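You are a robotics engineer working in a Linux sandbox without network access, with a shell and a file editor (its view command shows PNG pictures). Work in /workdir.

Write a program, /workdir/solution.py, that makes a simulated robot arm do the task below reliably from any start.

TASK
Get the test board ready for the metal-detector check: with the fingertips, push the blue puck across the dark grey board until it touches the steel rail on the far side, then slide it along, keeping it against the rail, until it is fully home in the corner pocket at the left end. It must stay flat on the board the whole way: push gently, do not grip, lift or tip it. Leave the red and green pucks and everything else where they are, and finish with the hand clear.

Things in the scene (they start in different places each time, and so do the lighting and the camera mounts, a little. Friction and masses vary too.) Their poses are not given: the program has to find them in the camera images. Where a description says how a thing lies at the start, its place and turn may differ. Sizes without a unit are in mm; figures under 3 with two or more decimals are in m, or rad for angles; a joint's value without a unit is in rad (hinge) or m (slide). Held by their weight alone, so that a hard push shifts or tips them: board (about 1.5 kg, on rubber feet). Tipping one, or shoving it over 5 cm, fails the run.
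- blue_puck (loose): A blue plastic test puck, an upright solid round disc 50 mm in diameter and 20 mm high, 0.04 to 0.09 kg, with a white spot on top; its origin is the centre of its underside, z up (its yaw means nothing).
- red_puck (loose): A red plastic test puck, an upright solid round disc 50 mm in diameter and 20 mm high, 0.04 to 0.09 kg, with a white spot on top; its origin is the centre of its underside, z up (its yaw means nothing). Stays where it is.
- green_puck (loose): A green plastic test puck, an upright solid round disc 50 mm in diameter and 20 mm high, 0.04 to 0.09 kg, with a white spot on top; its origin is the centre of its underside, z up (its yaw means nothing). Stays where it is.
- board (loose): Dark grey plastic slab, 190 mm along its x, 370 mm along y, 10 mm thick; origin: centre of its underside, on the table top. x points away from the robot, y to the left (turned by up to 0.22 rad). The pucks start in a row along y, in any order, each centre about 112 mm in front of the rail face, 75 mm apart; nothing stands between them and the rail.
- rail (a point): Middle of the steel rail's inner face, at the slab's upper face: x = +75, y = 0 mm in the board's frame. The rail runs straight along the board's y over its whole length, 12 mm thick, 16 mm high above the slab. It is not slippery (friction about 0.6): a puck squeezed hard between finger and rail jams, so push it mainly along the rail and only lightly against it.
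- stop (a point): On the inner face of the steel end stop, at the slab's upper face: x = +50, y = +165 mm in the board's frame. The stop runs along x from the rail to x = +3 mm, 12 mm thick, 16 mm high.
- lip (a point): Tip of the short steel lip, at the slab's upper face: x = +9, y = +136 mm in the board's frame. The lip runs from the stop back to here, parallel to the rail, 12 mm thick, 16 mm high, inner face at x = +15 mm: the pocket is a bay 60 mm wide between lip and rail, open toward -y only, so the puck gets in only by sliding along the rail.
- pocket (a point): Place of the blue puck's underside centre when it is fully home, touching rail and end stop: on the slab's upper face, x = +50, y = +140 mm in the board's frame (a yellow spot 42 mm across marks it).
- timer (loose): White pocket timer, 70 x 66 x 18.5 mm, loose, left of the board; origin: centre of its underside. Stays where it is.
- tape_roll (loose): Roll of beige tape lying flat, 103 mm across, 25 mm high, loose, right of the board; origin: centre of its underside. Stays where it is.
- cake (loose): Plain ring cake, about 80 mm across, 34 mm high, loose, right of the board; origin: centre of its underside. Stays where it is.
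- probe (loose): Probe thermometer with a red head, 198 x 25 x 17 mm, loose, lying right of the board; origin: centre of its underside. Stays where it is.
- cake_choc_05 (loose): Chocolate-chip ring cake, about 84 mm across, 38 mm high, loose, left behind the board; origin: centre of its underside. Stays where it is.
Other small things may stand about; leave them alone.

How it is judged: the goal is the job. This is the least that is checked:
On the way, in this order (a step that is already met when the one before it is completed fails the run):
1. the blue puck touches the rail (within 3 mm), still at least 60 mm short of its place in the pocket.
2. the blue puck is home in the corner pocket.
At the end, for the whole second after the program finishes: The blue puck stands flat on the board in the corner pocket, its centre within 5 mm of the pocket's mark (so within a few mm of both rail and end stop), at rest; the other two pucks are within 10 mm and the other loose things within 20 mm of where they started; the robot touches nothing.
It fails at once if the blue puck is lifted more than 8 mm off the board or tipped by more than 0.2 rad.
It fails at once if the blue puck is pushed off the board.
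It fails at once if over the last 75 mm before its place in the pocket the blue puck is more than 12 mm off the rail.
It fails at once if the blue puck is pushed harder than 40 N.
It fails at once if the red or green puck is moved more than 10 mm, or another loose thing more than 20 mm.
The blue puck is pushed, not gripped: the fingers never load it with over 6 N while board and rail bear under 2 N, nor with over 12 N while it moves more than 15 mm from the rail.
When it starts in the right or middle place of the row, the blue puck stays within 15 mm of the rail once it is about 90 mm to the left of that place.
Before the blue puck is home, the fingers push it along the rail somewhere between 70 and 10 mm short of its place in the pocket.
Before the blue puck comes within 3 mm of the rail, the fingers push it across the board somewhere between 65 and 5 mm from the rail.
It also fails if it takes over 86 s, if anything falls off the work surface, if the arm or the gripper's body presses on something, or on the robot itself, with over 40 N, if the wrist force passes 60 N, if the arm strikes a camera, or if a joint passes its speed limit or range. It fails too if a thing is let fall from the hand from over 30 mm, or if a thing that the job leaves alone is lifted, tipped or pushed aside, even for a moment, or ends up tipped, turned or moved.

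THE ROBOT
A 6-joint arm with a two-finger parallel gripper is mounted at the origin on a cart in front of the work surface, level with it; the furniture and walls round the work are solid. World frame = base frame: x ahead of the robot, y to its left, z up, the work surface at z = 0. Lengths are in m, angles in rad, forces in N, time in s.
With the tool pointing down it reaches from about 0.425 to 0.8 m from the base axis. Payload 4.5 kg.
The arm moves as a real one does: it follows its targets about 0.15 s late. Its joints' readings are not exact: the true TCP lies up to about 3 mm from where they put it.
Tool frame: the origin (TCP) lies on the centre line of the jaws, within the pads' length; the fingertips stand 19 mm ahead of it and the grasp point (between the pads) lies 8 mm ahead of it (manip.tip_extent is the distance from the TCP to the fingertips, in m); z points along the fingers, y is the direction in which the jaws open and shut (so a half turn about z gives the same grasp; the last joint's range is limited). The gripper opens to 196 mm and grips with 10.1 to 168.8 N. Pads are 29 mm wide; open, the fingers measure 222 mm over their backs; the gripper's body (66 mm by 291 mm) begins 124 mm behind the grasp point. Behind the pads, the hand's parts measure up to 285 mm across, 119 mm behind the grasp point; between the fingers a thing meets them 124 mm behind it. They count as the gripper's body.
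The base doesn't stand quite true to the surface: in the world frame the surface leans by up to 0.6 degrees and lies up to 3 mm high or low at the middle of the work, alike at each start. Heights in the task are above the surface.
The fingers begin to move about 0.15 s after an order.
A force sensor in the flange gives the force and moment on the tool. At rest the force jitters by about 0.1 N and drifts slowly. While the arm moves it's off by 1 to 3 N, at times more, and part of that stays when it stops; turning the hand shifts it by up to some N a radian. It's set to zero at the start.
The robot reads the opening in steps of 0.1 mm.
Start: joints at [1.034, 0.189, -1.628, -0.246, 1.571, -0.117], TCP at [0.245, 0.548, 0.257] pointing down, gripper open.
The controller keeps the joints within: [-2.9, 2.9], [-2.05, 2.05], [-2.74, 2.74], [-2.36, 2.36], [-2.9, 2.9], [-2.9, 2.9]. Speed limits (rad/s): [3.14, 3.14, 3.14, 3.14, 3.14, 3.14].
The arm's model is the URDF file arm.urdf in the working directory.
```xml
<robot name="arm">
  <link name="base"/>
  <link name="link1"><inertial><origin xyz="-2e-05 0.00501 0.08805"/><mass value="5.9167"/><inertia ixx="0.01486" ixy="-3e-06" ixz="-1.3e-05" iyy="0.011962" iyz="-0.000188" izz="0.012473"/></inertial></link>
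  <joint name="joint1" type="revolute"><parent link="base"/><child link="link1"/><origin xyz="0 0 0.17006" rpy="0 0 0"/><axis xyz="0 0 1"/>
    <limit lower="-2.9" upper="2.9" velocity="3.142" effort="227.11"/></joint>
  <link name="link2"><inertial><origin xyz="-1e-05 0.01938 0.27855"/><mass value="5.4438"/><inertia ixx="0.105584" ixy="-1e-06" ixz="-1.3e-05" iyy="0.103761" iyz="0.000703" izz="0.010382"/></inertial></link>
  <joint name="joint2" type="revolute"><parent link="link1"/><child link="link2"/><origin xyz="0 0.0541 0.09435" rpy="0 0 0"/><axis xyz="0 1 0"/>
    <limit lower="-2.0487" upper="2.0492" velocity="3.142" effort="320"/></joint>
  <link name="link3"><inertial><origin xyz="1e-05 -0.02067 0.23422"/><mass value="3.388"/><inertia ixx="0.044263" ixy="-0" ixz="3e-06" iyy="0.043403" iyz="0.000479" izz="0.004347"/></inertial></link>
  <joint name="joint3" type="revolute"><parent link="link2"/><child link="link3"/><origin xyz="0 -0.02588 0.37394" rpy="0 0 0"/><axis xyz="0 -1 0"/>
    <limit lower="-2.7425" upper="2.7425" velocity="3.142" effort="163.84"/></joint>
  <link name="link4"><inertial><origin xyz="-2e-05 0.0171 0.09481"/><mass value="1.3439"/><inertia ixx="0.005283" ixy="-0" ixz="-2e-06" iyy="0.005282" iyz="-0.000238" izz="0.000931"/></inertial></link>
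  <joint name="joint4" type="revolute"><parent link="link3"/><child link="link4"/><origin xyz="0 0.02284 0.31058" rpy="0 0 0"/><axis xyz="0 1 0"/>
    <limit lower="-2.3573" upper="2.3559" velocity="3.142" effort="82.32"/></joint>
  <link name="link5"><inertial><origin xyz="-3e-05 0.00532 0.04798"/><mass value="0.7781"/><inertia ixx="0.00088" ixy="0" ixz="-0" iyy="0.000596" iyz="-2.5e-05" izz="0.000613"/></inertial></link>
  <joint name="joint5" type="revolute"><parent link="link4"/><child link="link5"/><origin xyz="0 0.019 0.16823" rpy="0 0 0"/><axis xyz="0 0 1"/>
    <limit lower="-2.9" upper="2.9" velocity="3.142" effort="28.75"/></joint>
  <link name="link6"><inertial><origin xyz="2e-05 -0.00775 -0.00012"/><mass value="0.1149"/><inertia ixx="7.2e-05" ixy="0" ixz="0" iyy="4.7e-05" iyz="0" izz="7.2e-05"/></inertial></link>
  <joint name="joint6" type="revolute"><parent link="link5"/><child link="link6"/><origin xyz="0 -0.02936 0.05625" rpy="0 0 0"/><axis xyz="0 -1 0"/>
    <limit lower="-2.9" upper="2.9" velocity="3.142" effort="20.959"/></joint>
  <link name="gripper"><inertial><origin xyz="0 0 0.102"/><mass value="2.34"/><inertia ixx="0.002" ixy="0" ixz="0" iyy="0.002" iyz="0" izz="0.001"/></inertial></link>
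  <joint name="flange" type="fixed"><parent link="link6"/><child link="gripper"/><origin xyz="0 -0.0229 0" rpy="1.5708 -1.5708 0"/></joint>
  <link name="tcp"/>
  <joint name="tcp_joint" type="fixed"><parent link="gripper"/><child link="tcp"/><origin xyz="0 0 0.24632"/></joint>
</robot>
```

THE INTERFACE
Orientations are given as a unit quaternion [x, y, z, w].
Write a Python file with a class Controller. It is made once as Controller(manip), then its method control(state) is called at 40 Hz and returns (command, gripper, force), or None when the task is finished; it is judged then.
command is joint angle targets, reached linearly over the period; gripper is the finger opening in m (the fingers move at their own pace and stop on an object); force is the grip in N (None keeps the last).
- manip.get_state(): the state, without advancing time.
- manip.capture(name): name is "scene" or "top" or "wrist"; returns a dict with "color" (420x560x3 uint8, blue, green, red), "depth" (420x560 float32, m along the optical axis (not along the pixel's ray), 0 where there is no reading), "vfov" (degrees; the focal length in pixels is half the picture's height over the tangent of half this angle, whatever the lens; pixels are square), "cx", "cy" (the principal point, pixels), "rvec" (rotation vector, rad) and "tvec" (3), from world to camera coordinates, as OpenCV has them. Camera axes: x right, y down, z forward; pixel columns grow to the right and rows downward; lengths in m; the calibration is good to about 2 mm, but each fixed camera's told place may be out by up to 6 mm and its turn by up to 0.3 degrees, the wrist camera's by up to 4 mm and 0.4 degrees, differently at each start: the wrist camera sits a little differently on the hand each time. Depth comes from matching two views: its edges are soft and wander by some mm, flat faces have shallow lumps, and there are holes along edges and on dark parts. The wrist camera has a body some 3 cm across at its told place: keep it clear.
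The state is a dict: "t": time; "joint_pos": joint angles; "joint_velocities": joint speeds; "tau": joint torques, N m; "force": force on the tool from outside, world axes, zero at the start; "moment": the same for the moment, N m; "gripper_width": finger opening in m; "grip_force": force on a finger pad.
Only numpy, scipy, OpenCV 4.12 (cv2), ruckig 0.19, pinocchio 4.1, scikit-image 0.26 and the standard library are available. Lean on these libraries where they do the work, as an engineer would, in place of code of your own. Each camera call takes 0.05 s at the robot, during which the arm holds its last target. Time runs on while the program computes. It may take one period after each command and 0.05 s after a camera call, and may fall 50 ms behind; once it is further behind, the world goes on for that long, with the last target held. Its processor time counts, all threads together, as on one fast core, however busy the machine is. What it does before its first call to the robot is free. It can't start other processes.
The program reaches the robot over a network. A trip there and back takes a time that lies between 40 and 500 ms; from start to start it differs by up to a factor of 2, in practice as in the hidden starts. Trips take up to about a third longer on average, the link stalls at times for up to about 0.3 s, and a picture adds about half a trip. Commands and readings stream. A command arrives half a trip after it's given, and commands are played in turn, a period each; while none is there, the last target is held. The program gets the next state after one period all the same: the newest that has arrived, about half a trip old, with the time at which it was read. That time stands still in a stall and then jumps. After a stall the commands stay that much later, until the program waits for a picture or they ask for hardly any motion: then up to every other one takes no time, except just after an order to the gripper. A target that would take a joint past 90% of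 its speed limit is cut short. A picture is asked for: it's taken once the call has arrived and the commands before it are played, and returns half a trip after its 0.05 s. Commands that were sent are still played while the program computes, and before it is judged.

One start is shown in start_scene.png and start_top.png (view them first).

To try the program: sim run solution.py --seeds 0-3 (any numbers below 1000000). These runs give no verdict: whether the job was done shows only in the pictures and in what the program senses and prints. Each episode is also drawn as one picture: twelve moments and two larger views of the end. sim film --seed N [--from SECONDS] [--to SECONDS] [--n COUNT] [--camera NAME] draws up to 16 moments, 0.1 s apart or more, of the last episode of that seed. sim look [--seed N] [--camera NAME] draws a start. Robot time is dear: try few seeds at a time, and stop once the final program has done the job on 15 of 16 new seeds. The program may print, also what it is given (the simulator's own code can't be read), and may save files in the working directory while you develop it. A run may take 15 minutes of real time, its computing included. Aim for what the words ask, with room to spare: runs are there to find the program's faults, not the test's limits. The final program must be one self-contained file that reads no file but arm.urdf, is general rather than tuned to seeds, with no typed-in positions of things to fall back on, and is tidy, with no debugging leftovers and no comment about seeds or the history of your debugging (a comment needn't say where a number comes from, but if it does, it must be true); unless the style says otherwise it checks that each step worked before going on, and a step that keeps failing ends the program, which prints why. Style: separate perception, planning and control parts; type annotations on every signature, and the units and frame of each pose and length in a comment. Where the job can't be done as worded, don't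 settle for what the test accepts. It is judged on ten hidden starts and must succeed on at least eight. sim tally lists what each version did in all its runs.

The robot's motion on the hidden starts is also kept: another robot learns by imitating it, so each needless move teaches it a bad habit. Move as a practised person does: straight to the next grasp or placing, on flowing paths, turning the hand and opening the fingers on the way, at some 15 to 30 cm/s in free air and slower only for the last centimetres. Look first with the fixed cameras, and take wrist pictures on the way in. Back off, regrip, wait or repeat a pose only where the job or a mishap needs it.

View /workdir/start_scene.png

View /workdir/start_top.png

```bash
cd /workdir; ls -la; cat arm.urdf | head -80; sim --help; sim run --help; sim look --help; sim film --help; nproc
```

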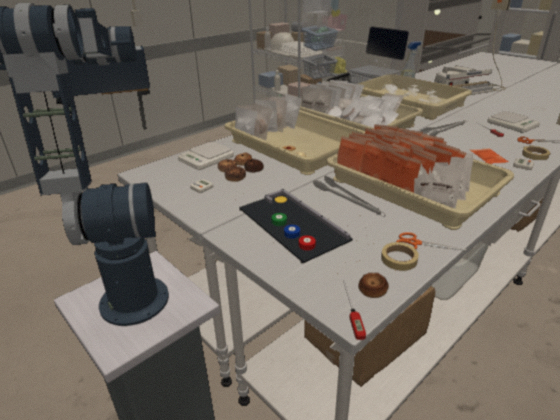

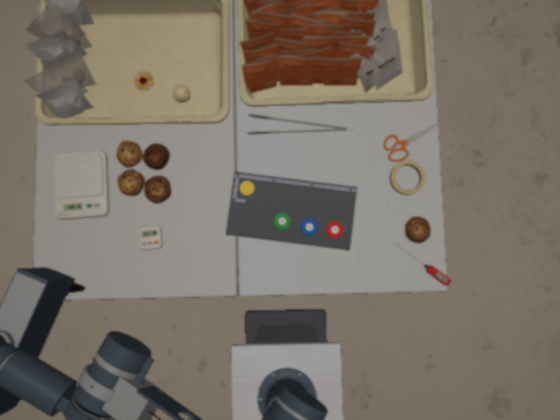

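```text
total 640
drwxr-xr-x  3 agent agent   4096 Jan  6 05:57 .
drwxr-xr-x 23 root  root    4096 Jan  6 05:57 ..
-rw-r--r--  1 agent agent   3059 Jan  1  1970 arm.urdf
drwxr-xr-x  2 agent agent   4096 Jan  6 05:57 pics
-rw-r--r--  1 agent agent 383051 Jan  1  1970 start_scene.png
-rw-r--r--  1 agent agent 253145 Jan  1  1970 start_top.png
<robot name="arm">
  <link name="base"/>
  <link name="link1"><inertial><origin xyz="-2e-05 0.00501 0.08805"/><mass value="5.9167"/><inertia ixx="0.01486" ixy="-3e-06" ixz="-1.3e-05" iyy="0.011962" iyz="-0.000188" izz="0.012473"/></inertial></link>
  <joint name="joint1" type="revolute"><parent link="base"/><child link="link1"/><origin xyz="0 0 0.17006" rpy="0 0 0"/><axis xyz="0 0 1"/>
    <limit lower="-2.9" upper="2.9" velocity="3.142" effort="227.11"/></joint>
  <link name="link2"><inertial><origin xyz="-1e-05 0.01938 0.27855"/><mass value="5.4438"/><inertia ixx="0.105584" ixy="-1e-06" ixz="-1.3e-05" iyy="0.103761" iyz="0.000703" izz="0.010382"/></inertial></link>
  <joint name="joint2" type="revolute"><parent link="link1"/><child link="link2"/><origin xyz="0 0.0541 0.09435" rpy="0 0 0"/><axis xyz="0 1 0"/>
    <limit lower="-2.0487" upper="2.0492" velocity="3.142" effort="320"/></joint>
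  <link name="link3"><inertial><origin xyz="1e-05 -0.02067 0.23422"/><mass value="3.388"/><inertia ixx="0.044263" ixy="-0" ixz="3e-06" iyy="0.043403" iyz="0.000479" izz="0.004347"/></inertial></link>
  <joint name="joint3" type="revolute"><parent link="link2"/><child link="link3"/><origin xyz="0 -0.02588 0.37394" rpy="0 0 0"/><axis xyz="0 -1 0"/>
    <limit lower="-2.7425" upper="2.7425" velocity="3.142" effort="163.84"/></joint>
  <link name="link4"><inertial><origin xyz="-2e-05 0.0171 0.09481"/><mass value="1.3439"/><inertia ixx="0.005283" ixy="-0" ixz="-2e-06" iyy="0.005282" iyz="-0.000238" izz="0.000931"/></inertial></link>
  <joint name="joint4" type="revolute"><parent link="link3"/><child link="link4"/><origin xyz="0 0.02284 0.31058" rpy="0 0 0"/><axis xyz="0 1 0"/>
    <limit lower="-2.3573" upper="2.3559" velocity="3.142" effort="82.32"/></joint>
  <link name="link5"><inertial><origin xyz="-3e-05 0.00532 0.04798"/><mass value="0.7781"/><inertia ixx="0.00088" ixy="0" ixz="-0" iyy="0.000596" iyz="-2.5e-05" izz="0.000613"/></inertial></link>
  <joint name="joint5" type="revolute"><parent link="link4"/><child link="link5"/><origin xyz="0 0.019 0.16823" rpy="0 0 0"/><axis xyz="0 0 1"/>
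    <limit lower="-2.9" upper="2.9" velocity="3.142" effort="28.75"/></joint>
  <link name="link6"><inertial><origin xyz="2e-05 -0.00775 -0.00012"/><mass value="0.1149"/><inertia ixx="7.2e-05" ixy="0" ixz="0" iyy="4.7e-05" iyz="0" izz="7.2e-05"/></inertial></link>
  <joint name="joint6" type="revolute"><parent link="link5"/><child link="link6"/><origin xyz="0 -0.02936 0.05625" rpy="0 0 0"/><axis xyz="0 -1 0"/>
    <limit lower="-2.9" upper="2.9" velocity="3.142" effort="20.959"/></joint>
  <link name="gripper"><inertial><origin xyz="0 0 0.102"/><mass value="2.34"/><inertia ixx="0.002" ixy="0" ixz="0" iyy="0.002" iyz="0" izz="0.001"/></inertial></link>
  <joint name="flange" type="fixed"><parent link="link6"/><child link="gripper"/><origin xyz="0 -0.0229 0" rpy="1.5708 -1.5708 0"/></joint>
  <link name="tcp"/>
  <joint name="tcp_joint" type="fixed"><parent link="gripper"/><child link="tcp"/><origin xyz="0 0 0.24632"/></joint>
</robot>usage: sim [-h] {run,look,film,tally} ...

positional arguments:
  {run,look,film,tally}

options:
  -h, --help            show this help message and exit
usage: sim run [-h] [--seeds SEEDS] [--film] program

positional arguments:
  program

options:
  -h, --help     show this help message and exit
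  --seeds SEEDS
  --film
usage: sim look [-h] [--seed SEED] [--camera CAMERA]

options:
  -h, --help       show this help message and exit
  --seed SEED
  --camera CAMERA
usage: sim film [-h] [--seed SEED] [--from START] [--to STOP] [--n N]
                [--camera CAMERA]

options:
  -h, --help       show this help message and exit
  --seed SEED
  --from START
  --to STOP
  --n N
  --camera CAMERA
4
```

```bash
cd /workdir; mkdir -p dev data; cat > dev/grab.py <<'E'
import numpy as np, pickle, time, os
class Controller:
    def __init__(s, manip):
        s.m=manip
        print([a for a in dir(manip) if not a.startswith('_')], manip.tip_extent)
    def control(s, st):
        d={'st':st}
        for n in ('top','scene','wrist'):
            d[n]=s.m.capture(n); print(n, s.m.get_state()['t'], {k:v for k,v in d[n].items() if k not in('color','depth')})
        print(st)
        pickle.dump(d,open('data/g_%d.pkl'%time.time_ns(),'wb'))
        return None
E
sim run dev/grab.py --seeds 0-3; ls data pics; sim look --seed 1 --camera wrist; python -c "import pinocchio, matplotlib"
```

```text
seed 0: ran (2.68 s)
  peaks (forces smoothed over 0.04 s; joint_speed as a share of its limit): {'wrist_N': 0.03, 'joint_speed': 0.0}
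  printed:
    ['PlanningError', 'capture', 'get_state', 'tip_extent'] 0.019
    top 0.3167 {'vfov': 45.75999224528105, 'cx': 280.08209253319484, 'cy': 207.53582644394365, 'rvec': array([ 2.17090166, -2.16535197,  0.10807884]), 'tvec': array([0.02212942, 0.54460011, 1.42267726])}
    scene 0.75 {'vfov': 52.82121900424592, 'cx': 281.6711050560567, 'cy': 206.7616130345028, 'rvec': array([ 2.00305291, -0.79573957,  0.39875027]), 'tvec': array([-0.38550644,  0.22935301,  1.10268305])}
    wrist 1.25 {'vfov': 66.0625022026124, 'cx': 275.86433778281656, 'cy': 211.648813687952, 'rvec': array([-2.86540995,  0.61004441,  0.06634117]), 'tvec': array([0.01203259, 0.5594494 , 0.6172527 ])}
    {'t': 0.0, 'joint_pos': array([ 1.03397326,  0.18886464, -1.62871767, -0.24561076,  1.57080281,
           -0.11707371]), 'joint_velocities': array([ 0.00037732, -0.00093995, -0.00103645, -0.00055324, -0.00084592,
            0.00045483]), 'tau': array([-1.18662809e-01, -4.28946209e+01,  2.91969789e+01, -8.19225211e+00,
           -2.38582474e-02,  2.84627627e-03]), 'force': array([0., 0., 0.]), 'moment': array([-5.57705091e-05, -7.84708880e-04,  4.74678562e-04]), 'grip_force': 0.0, 'gripper_width': 0.196524}
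seed 1: ran (2.81 s)
  peaks (forces smoothed over 0.04 s; joint_speed as a share of its limit): {'wrist_N': 0.03, 'joint_speed': 0.0}
  printed:
    ['PlanningError', 'capture', 'get_state', 'tip_extent'] 0.019
    top 0.325 {'vfov': 45.75999224528105, 'cx': 280.08209253319484, 'cy': 207.53582644394365, 'rvec': array([ 2.16051048, -2.20247601,  0.08781172]), 'tvec': array([0.01642705, 0.51144807, 1.43019415])}
    scene 0.85 {'vfov': 52.82121900424592, 'cx': 281.6711050560567, 'cy': 206.7616130345028, 'rvec': array([ 2.01149659, -0.7741826 ,  0.42151017]), 'tvec': array([-0.39856751,  0.23813737,  1.07988201])}
    wrist 1.3333 {'vfov': 66.0625022026124, 'cx': 275.86433778281656, 'cy': 211.648813687952, 'rvec': array([-2.86541005,  0.61004444,  0.06634137]), 'tvec': array([0.01203385, 0.55945041, 0.61724939])}
    {'t': 0.0, 'joint_pos': array([ 1.03400754,  0.18889606, -1.62876548, -0.24564488,  1.5708125 ,
           -0.11698304]), 'joint_velocities': array([-0.00024135, -0.00050384, -0.0009045 , -0.00021813,  0.00087564,
            0.00123544]), 'tau': array([-1.17114657e-01, -4.29039826e+01,  2.92005123e+01, -8.19119189e+00,
           -1.59692098e-02,  6.63882508e-03]), 'force': array([0., 0., 0.]), 'moment': array([0.00909522, 0.00606313, 0.00342718]), 'grip_force': 0.0, 'gripper_width': 0.196524}
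seed 2: ran (2.76 s)
  peaks (forces smoothed over 0.04 s; joint_speed as a share of its limit): {'wrist_N': 0.03, 'joint_speed': 0.0}
  printed:
    ['PlanningError', 'capture', 'get_state', 'tip_extent'] 0.019
    top 0.3583 {'vfov': 45.75999224528105, 'cx': 280.08209253319484, 'cy': 207.53582644394365, 'rvec': array([ 2.1343562 , -2.19895083,  0.09865969]), 'tvec': array([0.02718151, 0.52863315, 1.44977621])}
    scene 0.825 {'vfov': 52.82121900424592, 'cx': 281.6711050560567, 'cy': 206.7616130345028, 'rvec': array([ 2.02196633, -0.76779991,  0.42262207]), 'tvec': array([-0.39580559,  0.21738399,  1.10875286])}
    wrist 1.2583 {'vfov': 66.0625022026124, 'cx': 275.86433778281656, 'cy': 211.648813687952, 'rvec': array([-2.86541004,  0.61004425,  0.06634145]), 'tvec': array([0.01204264, 0.55945656, 0.61724316])}
    {'t': 0.0, 'joint_pos': array([ 1.03405368,  0.18889723, -1.62874343, -0.24561396,  1.5707752 ,
           -0.11695554]), 'joint_velocities': array([-0.00035291, -0.00106241,  0.00042838,  0.00014189,  0.00044214,
           -0.00020301]), 'tau': array([-1.18637163e-01, -4.29102756e+01,  2.91966999e+01, -8.19239443e+00,
           -2.32104516e-02, -5.15196797e-03]), 'force': array([0., 0., 0.]), 'moment': array([-0.00013962,  0.00132134,  0.00099641]), 'grip_force': 0.0, 'gripper_width': 0.196524}
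seed 3: ran (2.73 s)
  peaks (forces smoothed over 0.04 s; joint_speed as a share of its limit): {'wrist_N': 0.03, 'joint_speed': 0.0}
  printed:
    ['PlanningError', 'capture', 'get_state', 'tip_extent'] 0.019
    top 0.325 {'vfov': 45.75999224528105, 'cx': 280.08209253319484, 'cy': 207.53582644394365, 'rvec': array([ 2.16043608, -2.1882315 ,  0.08677988]), 'tvec': array([0.016675  , 0.52502615, 1.4500869 ])}
    scene 0.85 {'vfov': 52.82121900424592, 'cx': 281.6711050560567, 'cy': 206.7616130345028, 'rvec': array([ 2.03158559, -0.72852736,  0.43022617]), 'tvec': array([-0.38973357,  0.22307111,  1.10147346])}
    wrist 1.3083 {'vfov': 66.0625022026124, 'cx': 275.86433778281656, 'cy': 211.648813687952, 'rvec': array([-2.86540963,  0.61004444,  0.0663412 ]), 'tvec': array([0.01203593, 0.55945146, 0.61725165])}
    {'t': 0.0, 'joint_pos': array([ 1.03402043,  0.18889107, -1.62877767, -0.24561786,  1.57085863,
           -0.1170011 ]), 'joint_velocities': array([-5.00248057e-04, -2.14545373e-04, -4.26258360e-05,  3.19979189e-04,
           -2.76685361e-04,  7.08539315e-06]), 'tau': array([-1.24612399e-01, -4.29208485e+01,  2.91950915e+01, -8.18438500e+00,
           -1.98415601e-02, -1.03318747e-03]), 'force': array([0., 0., 0.]), 'moment': array([-0.00716016,  0.00112148,  0.00545837]), 'grip_force': 0.0, 'gripper_width': 0.196524}
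4 run
data:
g_1799215088889844512.pkl
g_1799215089087899552.pkl
g_1799215089370651000.pkl
g_1799215089724062871.pkl

pics:
picture: /workdir/pics/look_1.png
Traceback (most recent call last):
  File "<string>", line 1, in <module>
    import pinocchio, matplotlib
ModuleNotFoundError: No module named 'matplotlib'
```

```bash
cd /workdir; cat > dev/a.py <<'E'
import pickle,glob,cv2,numpy as np, pinocchio as pin
np.set_printoptions(precision=4,suppress=True)
fs=sorted(glob.glob('data/g_*.pkl'))
rows=[]
for f in fs:
    d=pickle.load(open(f,'rb'))
    c=d['top']; im=cv2.resize(c['color'][140:290,190:400],None,fx=3,fy=3,interpolation=cv2.INTER_CUBIC)
    dp=c['depth'][140:290,190:400]; m=np.median(dp[dp>0])
    dd=cv2.applyColorMap(np.clip((m-dp)*4000+100,0,255).astype(np.uint8),cv2.COLORMAP_JET); dd[dp==0]=0
    rows.append(np.hstack([im,cv2.resize(dd,None,fx=3,fy=3,interpolation=0)]))
cv2.imwrite('pics/t.png',np.vstack(rows))
m=pin.buildModelFromUrdf('arm.urdf');D=m.createData()
pin.framesForwardKinematics(m,D,d['st']['joint_pos']);T=D.oMf[m.getFrameId('tcp')].homogeneous;print(T)
for n in('top','scene','wrist'):
    c=d[n];R=cv2.Rodrigues(c['rvec'])[0];C=np.eye(4);C[:3,:3]=R.T;C[:3,3]=-R.T@c['tvec'];print(n,C)
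print(np.linalg.inv(T)@C)
E
python dev/a.py
```

View /workdir/pics/t.png

View /workdir/pics/look_1.png

```text
[[ 0.4076  0.9132 -0.0006  0.2443]
 [ 0.9132 -0.4076 -0.001   0.5476]
 [-0.0012 -0.0002 -1.      0.2569]
 [ 0.      0.      0.      1.    ]]
top [[-0.0193 -0.9967  0.0791  0.3969]
 [-0.9998  0.0192 -0.002   0.0095]
 [ 0.0005 -0.0791 -0.9969  1.4662]
 [ 0.      0.      0.      1.    ]]
scene [[ 0.7446 -0.3563  0.5645 -0.228 ]
 [-0.6675 -0.3884  0.6353 -0.8596]
 [-0.0071 -0.8498 -0.527   0.7686]
 [ 0.      0.      0.      1.    ]]
wrist [[ 0.9133 -0.3979 -0.0874  0.2656]
 [-0.4073 -0.8921 -0.1957  0.6247]
 [-0.0001  0.2143 -0.9768  0.483 ]
 [ 0.      0.      0.      1.    ]]
[[ 0.0003 -0.977  -0.2131  0.0789]
 [ 1.      0.0002  0.0001 -0.0121]
 [-0.     -0.2131  0.977  -0.2262]
 [ 0.      0.      0.      1.    ]]
```

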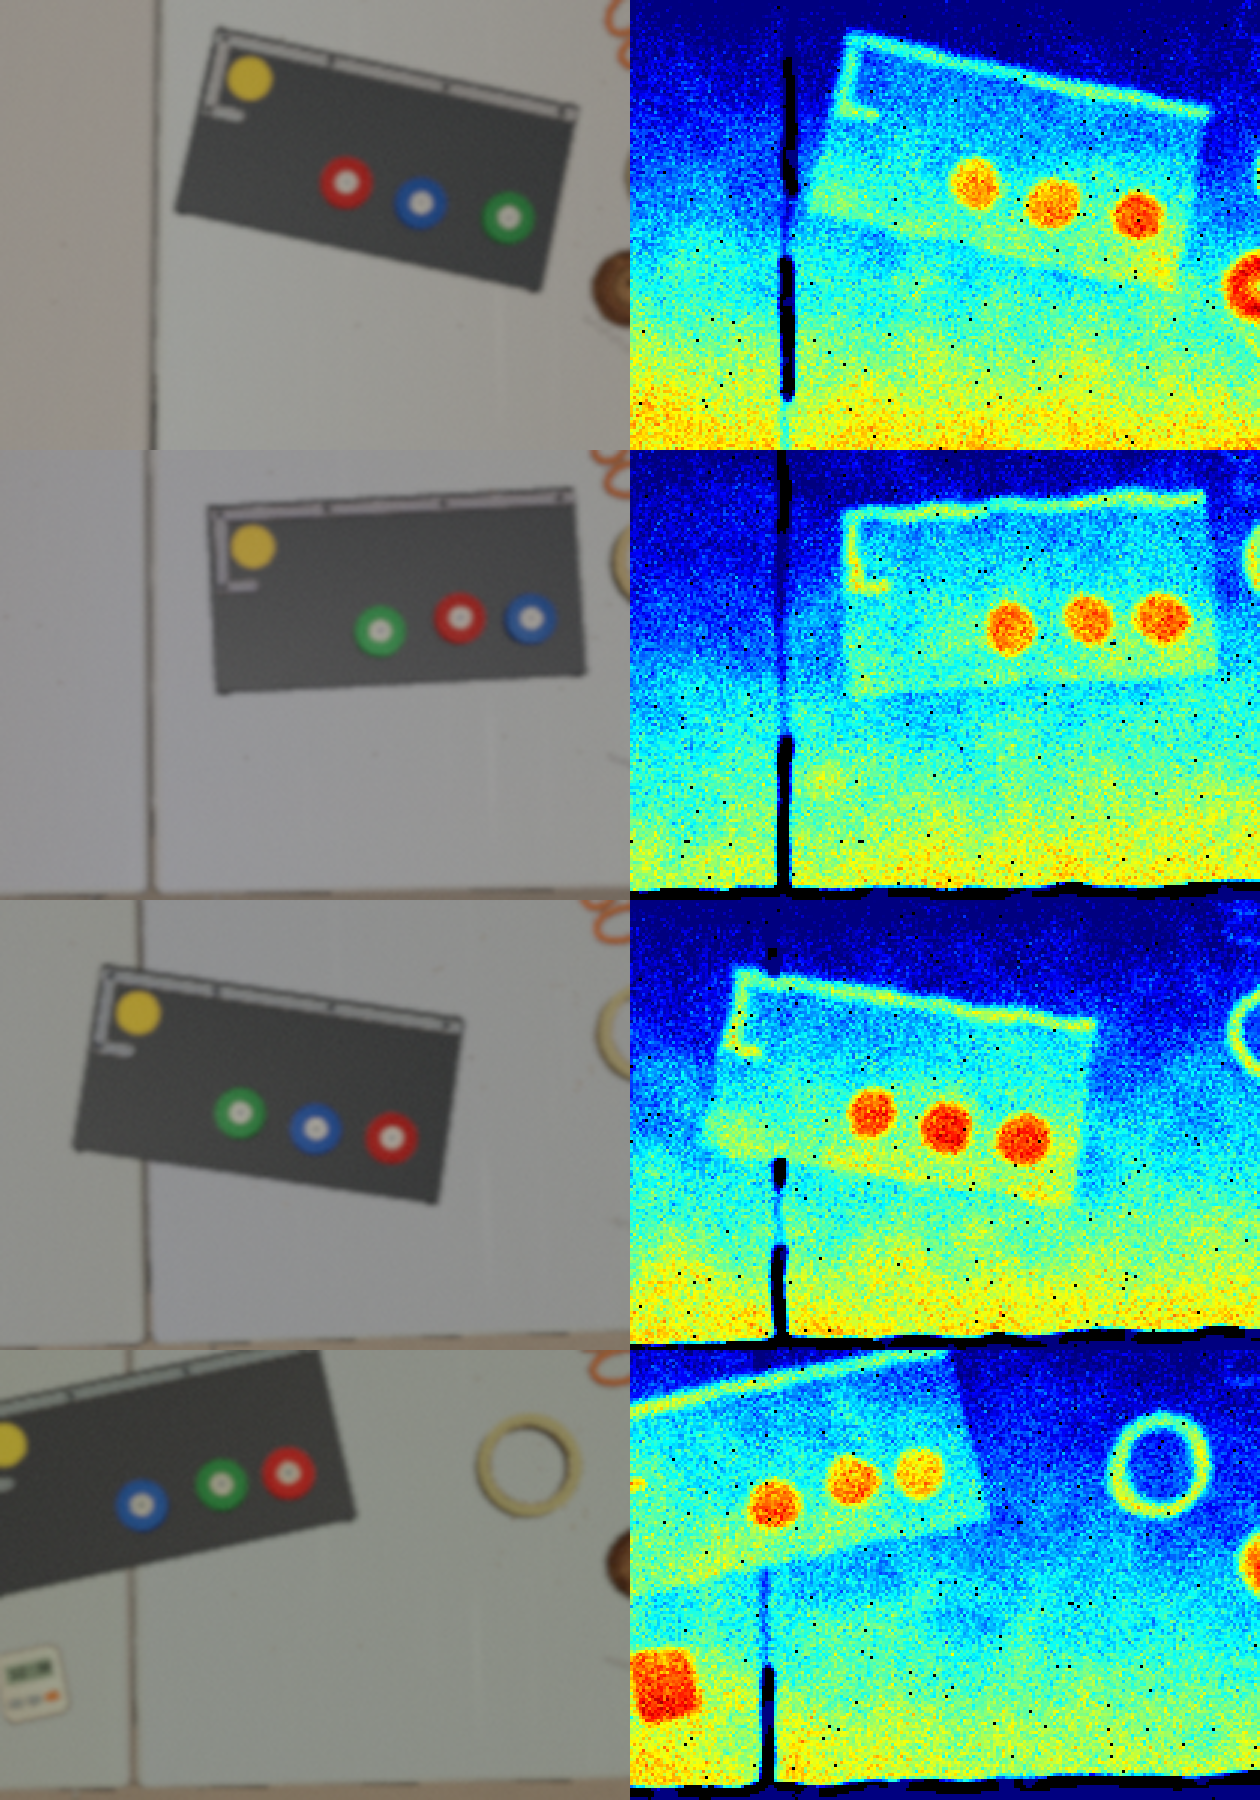

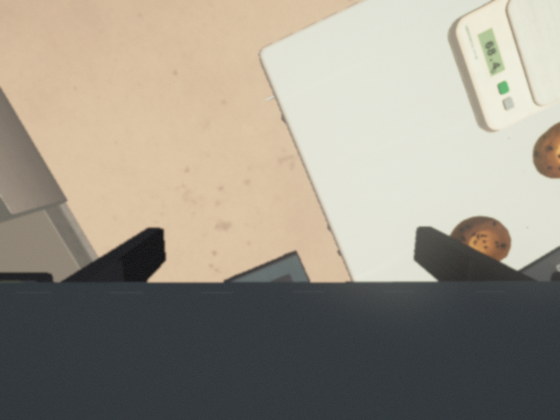

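```bash
cd /workdir; cat > dev/b.py <<'E'
import pickle,glob,cv2,numpy as np
np.set_printoptions(precision=4,suppress=True,linewidth=150)
fs=sorted(glob.glob('data/g_*.pkl'))
ims=[]
for f in fs:
    d=pickle.load(open(f,'rb'));c=d['top']
    R=cv2.Rodrigues(c['rvec'])[0];o=-R.T@c['tvec'];F=210/np.tan(np.radians(c['vfov']/2))
    v,u=np.mgrid[:420,:560];P=(np.dstack([(u-c['cx'])/F,(v-c['cy'])/F,np.ones_like(u)])*c['depth'][...,None])@R+o
    hsv=cv2.cvtColor(c['color'],cv2.COLOR_BGR2HSV)
    m=((hsv[...,1]>110)&(P[...,2]<.05)&(P[...,2]>0)&(P[...,0]<.8)).astype(np.uint8)
    n,l,s,ce=cv2.connectedComponentsWithStats(m)
    for i in range(1,n):
        if s[i,4]>80: print(s[i,4],np.median(hsv[l==i],0),np.median(P[l==i],0))
    z=P[...,2];ok=c['depth']>0
    for x in np.arange(.6,1.0,.05): 
        k=ok&(P[...,0]>x)&(P[...,0]<x+.05)&(abs(P[...,1])<.45);print(round(x,2),np.percentile(z[k],99.8).round(3),end='; ')
    print()
    ims.append(d['wrist']['color'])
w=d['wrist']
a=cv2.resize(((ims[0][200:300]/255.)**.5*255).astype(np.uint8),None,fx=2.5,fy=2.5,interpolation=cv2.INTER_CUBIC)
al=[cv2.resize(((i[200:300]/255.)**.5*255).astype(np.uint8),None,fx=2.5,fy=2.5,interpolation=cv2.INTER_CUBIC) for i in ims]
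dd=cv2.applyColorMap(np.clip((w['depth'][200:300]-.1)*1000,0,255).astype(np.uint8),cv2.COLORMAP_JET);dd[w['depth'][200:300]==0]=0
cv2.imwrite('pics/t.png',np.vstack(al+[cv2.resize(dd,None,fx=2.5,fy=2.5,interpolation=0)]))
E
python dev/b.py
```

View /workdir/pics/t.png

```text
467 [ 14. 149. 103.] [0.7232 0.4509 0.0332]
227 [ 11. 141. 147.] [ 0.723  -0.3473  0.0091]
440 [ 10. 158.  61.] [0.7114 0.3695 0.0367]
180 [ 24. 178. 166.] [0.6693 0.0449 0.0166]
480 [ 13. 151. 100.] [0.6356 0.4447 0.0372]
493 [ 12. 152.  78.] [0.6148 0.3661 0.0346]
217 [  1. 183. 144.] [ 0.5637 -0.0488  0.0316]
184 [109.  173.5 120. ] [ 0.5446 -0.1207  0.032 ]
165 [ 66. 147. 104.] [ 0.5292 -0.2042  0.034 ]
450 [ 13. 151.  90.] [ 0.4627 -0.3235  0.0316]
146 [  3. 164. 131.] [ 0.3446 -0.4013  0.0202]
0.6 0.046; 0.65 0.045; 0.7 0.045; 0.75 0.092; 0.8 0.097; 0.85 0.095; 0.9 0.16; 0.95 0.168; 
163 [ 10. 138. 143.] [ 0.7264 -0.3525  0.0064]
446 [ 14. 148. 100.] [0.7181 0.4477 0.0263]
409 [ 10. 158.  58.] [0.7083 0.3654 0.0314]
456 [ 13. 151.  96.] [0.6317 0.441  0.0283]
170 [ 23. 164. 168.] [0.6338 0.027  0.0128]
466 [ 12.  151.   75.5] [0.6084 0.3349 0.0278]
192 [  1. 175. 142.] [ 0.5565 -0.1751  0.0281]
168 [109. 155. 121.] [ 0.5552 -0.2435  0.0293]
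133 [ 66. 134. 124.] [ 0.5451 -0.0966  0.0291]
421 [ 12. 150.  86.] [ 0.4764 -0.3984  0.0268]
114 [  2. 169. 133.] [ 0.3621 -0.4536  0.0144]
0.6 0.038; 0.65 0.04; 0.7 0.038; 0.75 0.088; 0.8 0.09; 0.85 0.089; 0.9 0.154; 0.95 0.162; 
199 [ 11. 140. 147.] [ 0.7246 -0.3472  0.0085]
436 [ 14. 150. 101.] [0.7235 0.4548 0.0328]
408 [ 11. 160.  60.] [0.7134 0.3725 0.0359]
452 [ 14. 151.  99.] [0.6378 0.4476 0.033 ]
470 [ 12. 154.  77.] [0.6169 0.3696 0.0308]
182 [ 24. 178. 166.] [0.6267 0.1419 0.0145]
142 [ 65. 137. 115.] [0.5198 0.0417 0.0311]
175 [109. 165. 127.] [ 0.5018 -0.0313  0.0324]
203 [  1. 184. 139.] [ 0.4909 -0.105   0.0299]
430 [ 13. 151.  89.] [ 0.4752 -0.403   0.0273]
94 [  2.  177.  130.5] [ 0.3507 -0.4471  0.0161]
0.6 0.041; 0.65 0.042; 0.7 0.043; 0.75 0.084; 0.8 0.095; 0.85 0.093; 0.9 0.159; 0.95 0.165; 
489 [ 14. 156. 101.] [0.7145 0.4593 0.0274]
455 [ 11. 166.  59.] [0.7045 0.3775 0.0304]
499 [ 14. 157.  98.] [0.6284 0.4537 0.0286]
195 [ 26. 180. 161.] [0.6253 0.2677 0.0121]
228 [  2.  188.  150.5] [ 0.5892 -0.0108  0.024 ]
157 [ 64. 147. 109.] [0.5778 0.0547 0.0262]
185 [108. 169. 122.] [0.5609 0.1308 0.026 ]
440 [ 13. 157.  86.] [ 0.4944 -0.357   0.0218]
517 [ 13. 158.  77.] [0.4796 0.3714 0.0285]
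87 [  3. 185. 129.] [ 0.3586 -0.4437  0.0117]
0.6 0.037; 0.65 0.038; 0.7 0.037; 0.75 0.089; 0.8 0.088; 0.85 0.087; 0.9 0.153; 0.95 0.16;
```

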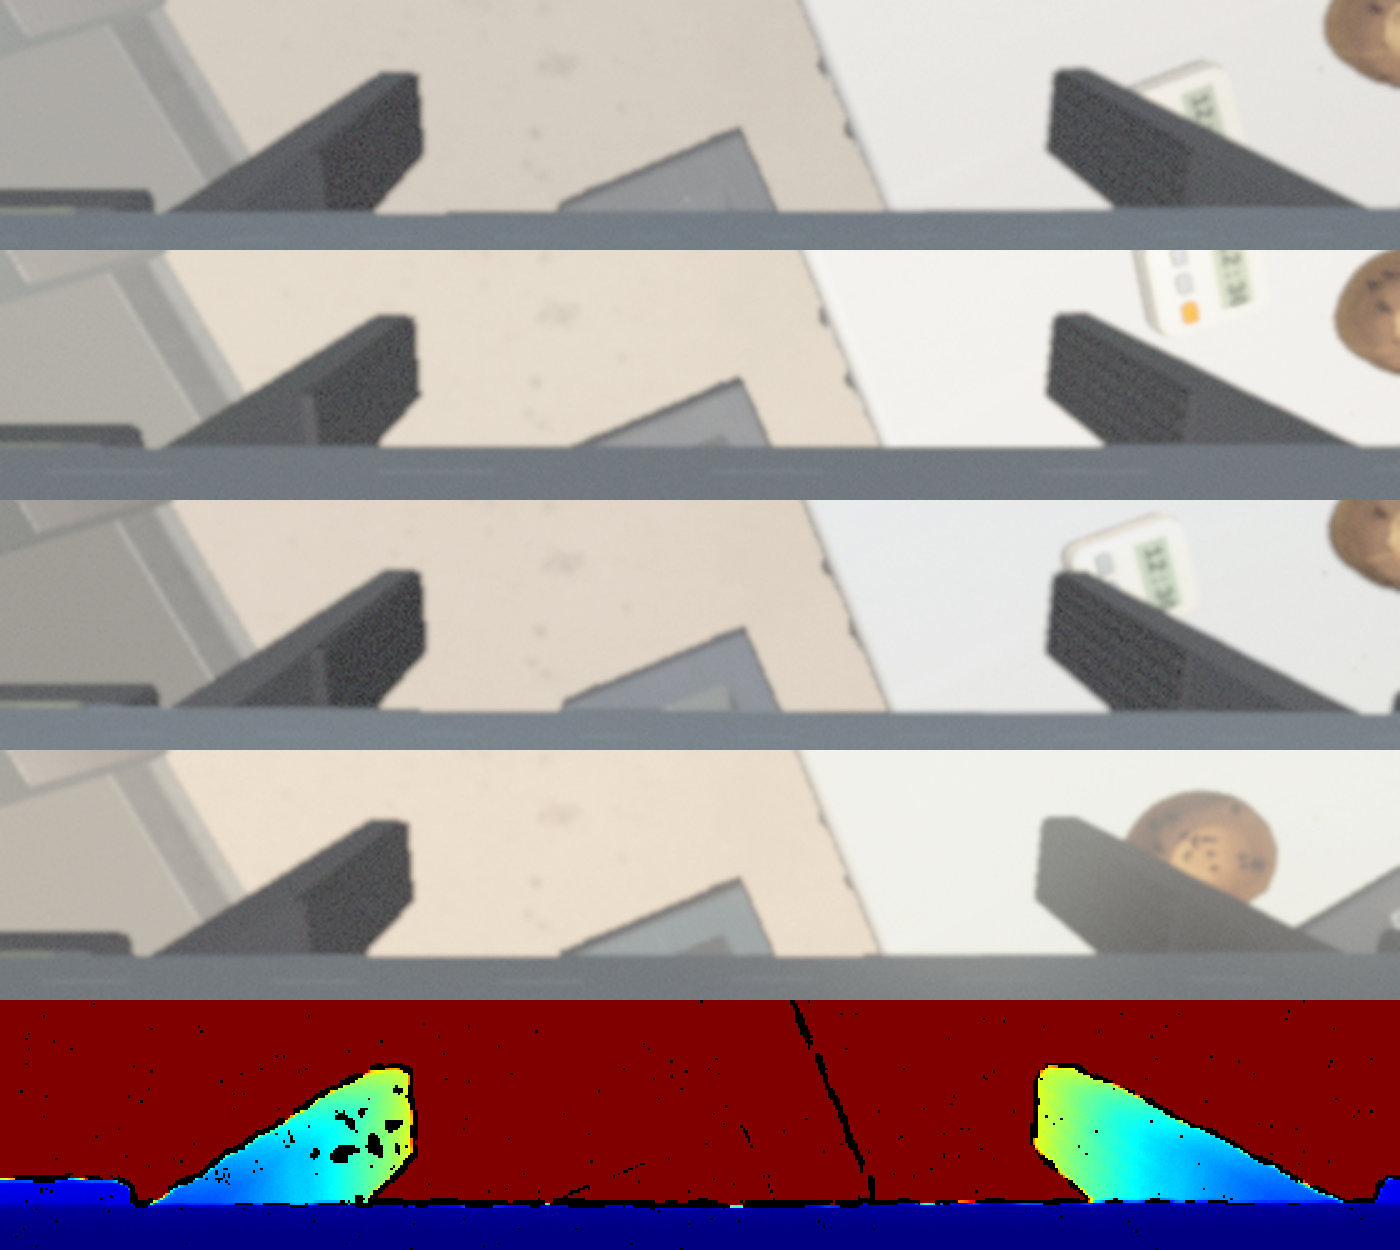

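```bash
cd /workdir; cat > dev/c.py <<'E'
import pickle,glob,cv2,numpy as np, pinocchio as pin
np.set_printoptions(precision=4,suppress=True,linewidth=150)
m=pin.buildModelFromUrdf('arm.urdf');D=m.createData()
rows=[]
for f in sorted(glob.glob('data/g_*.pkl')):
    d=pickle.load(open(f,'rb'));c=d['wrist']
    pin.framesForwardKinematics(m,D,d['st']['joint_pos']);T=D.oMf[m.getFrameId('tcp')].homogeneous
    R=cv2.Rodrigues(c['rvec'])[0];o=-R.T@c['tvec'];F=210/np.tan(np.radians(c['vfov']/2))
    v,u=np.mgrid[:420,:560];P=(np.dstack([(u-c['cx'])/F,(v-c['cy'])/F,np.ones_like(u)])*c['depth'][...,None])@R+o
    Q=((P-T[:3,3])@T[:3,:3])[c['depth']>0]*1000
    Q=Q[(Q[:,2]>-80)&(Q[:,2]<30)&(abs(Q[:,0])<30)]
    pan=[]
    for sg in(-1,1):
        q=Q[Q[:,1]*sg>0]
        for ax,off in((0,25),(1,-80)):
            im=np.full((440,300,3),255,np.uint8)
            for g in range(-200,200,10):
                cv2.line(im,(int((g+off)*6),0),(int((g+off)*6),440),(220,220,220) if g else (0,0,255));cv2.line(im,(0,(g+80)*4),(300,(g+80)*4),(220,220,220)if g else (0,0,255))
            for p in q: cv2.circle(im,(int((p[ax]*(sg if ax else 1)+off)*6),int((p[2]+80)*4)),1,(0,0,0),-1)
            pan.append(im)
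    rows.append(np.hstack(pan))
cv2.imwrite('pics/t.png',np.vstack(rows[:3]))
E
python dev/c.py
```

View /workdir/pics/t.png

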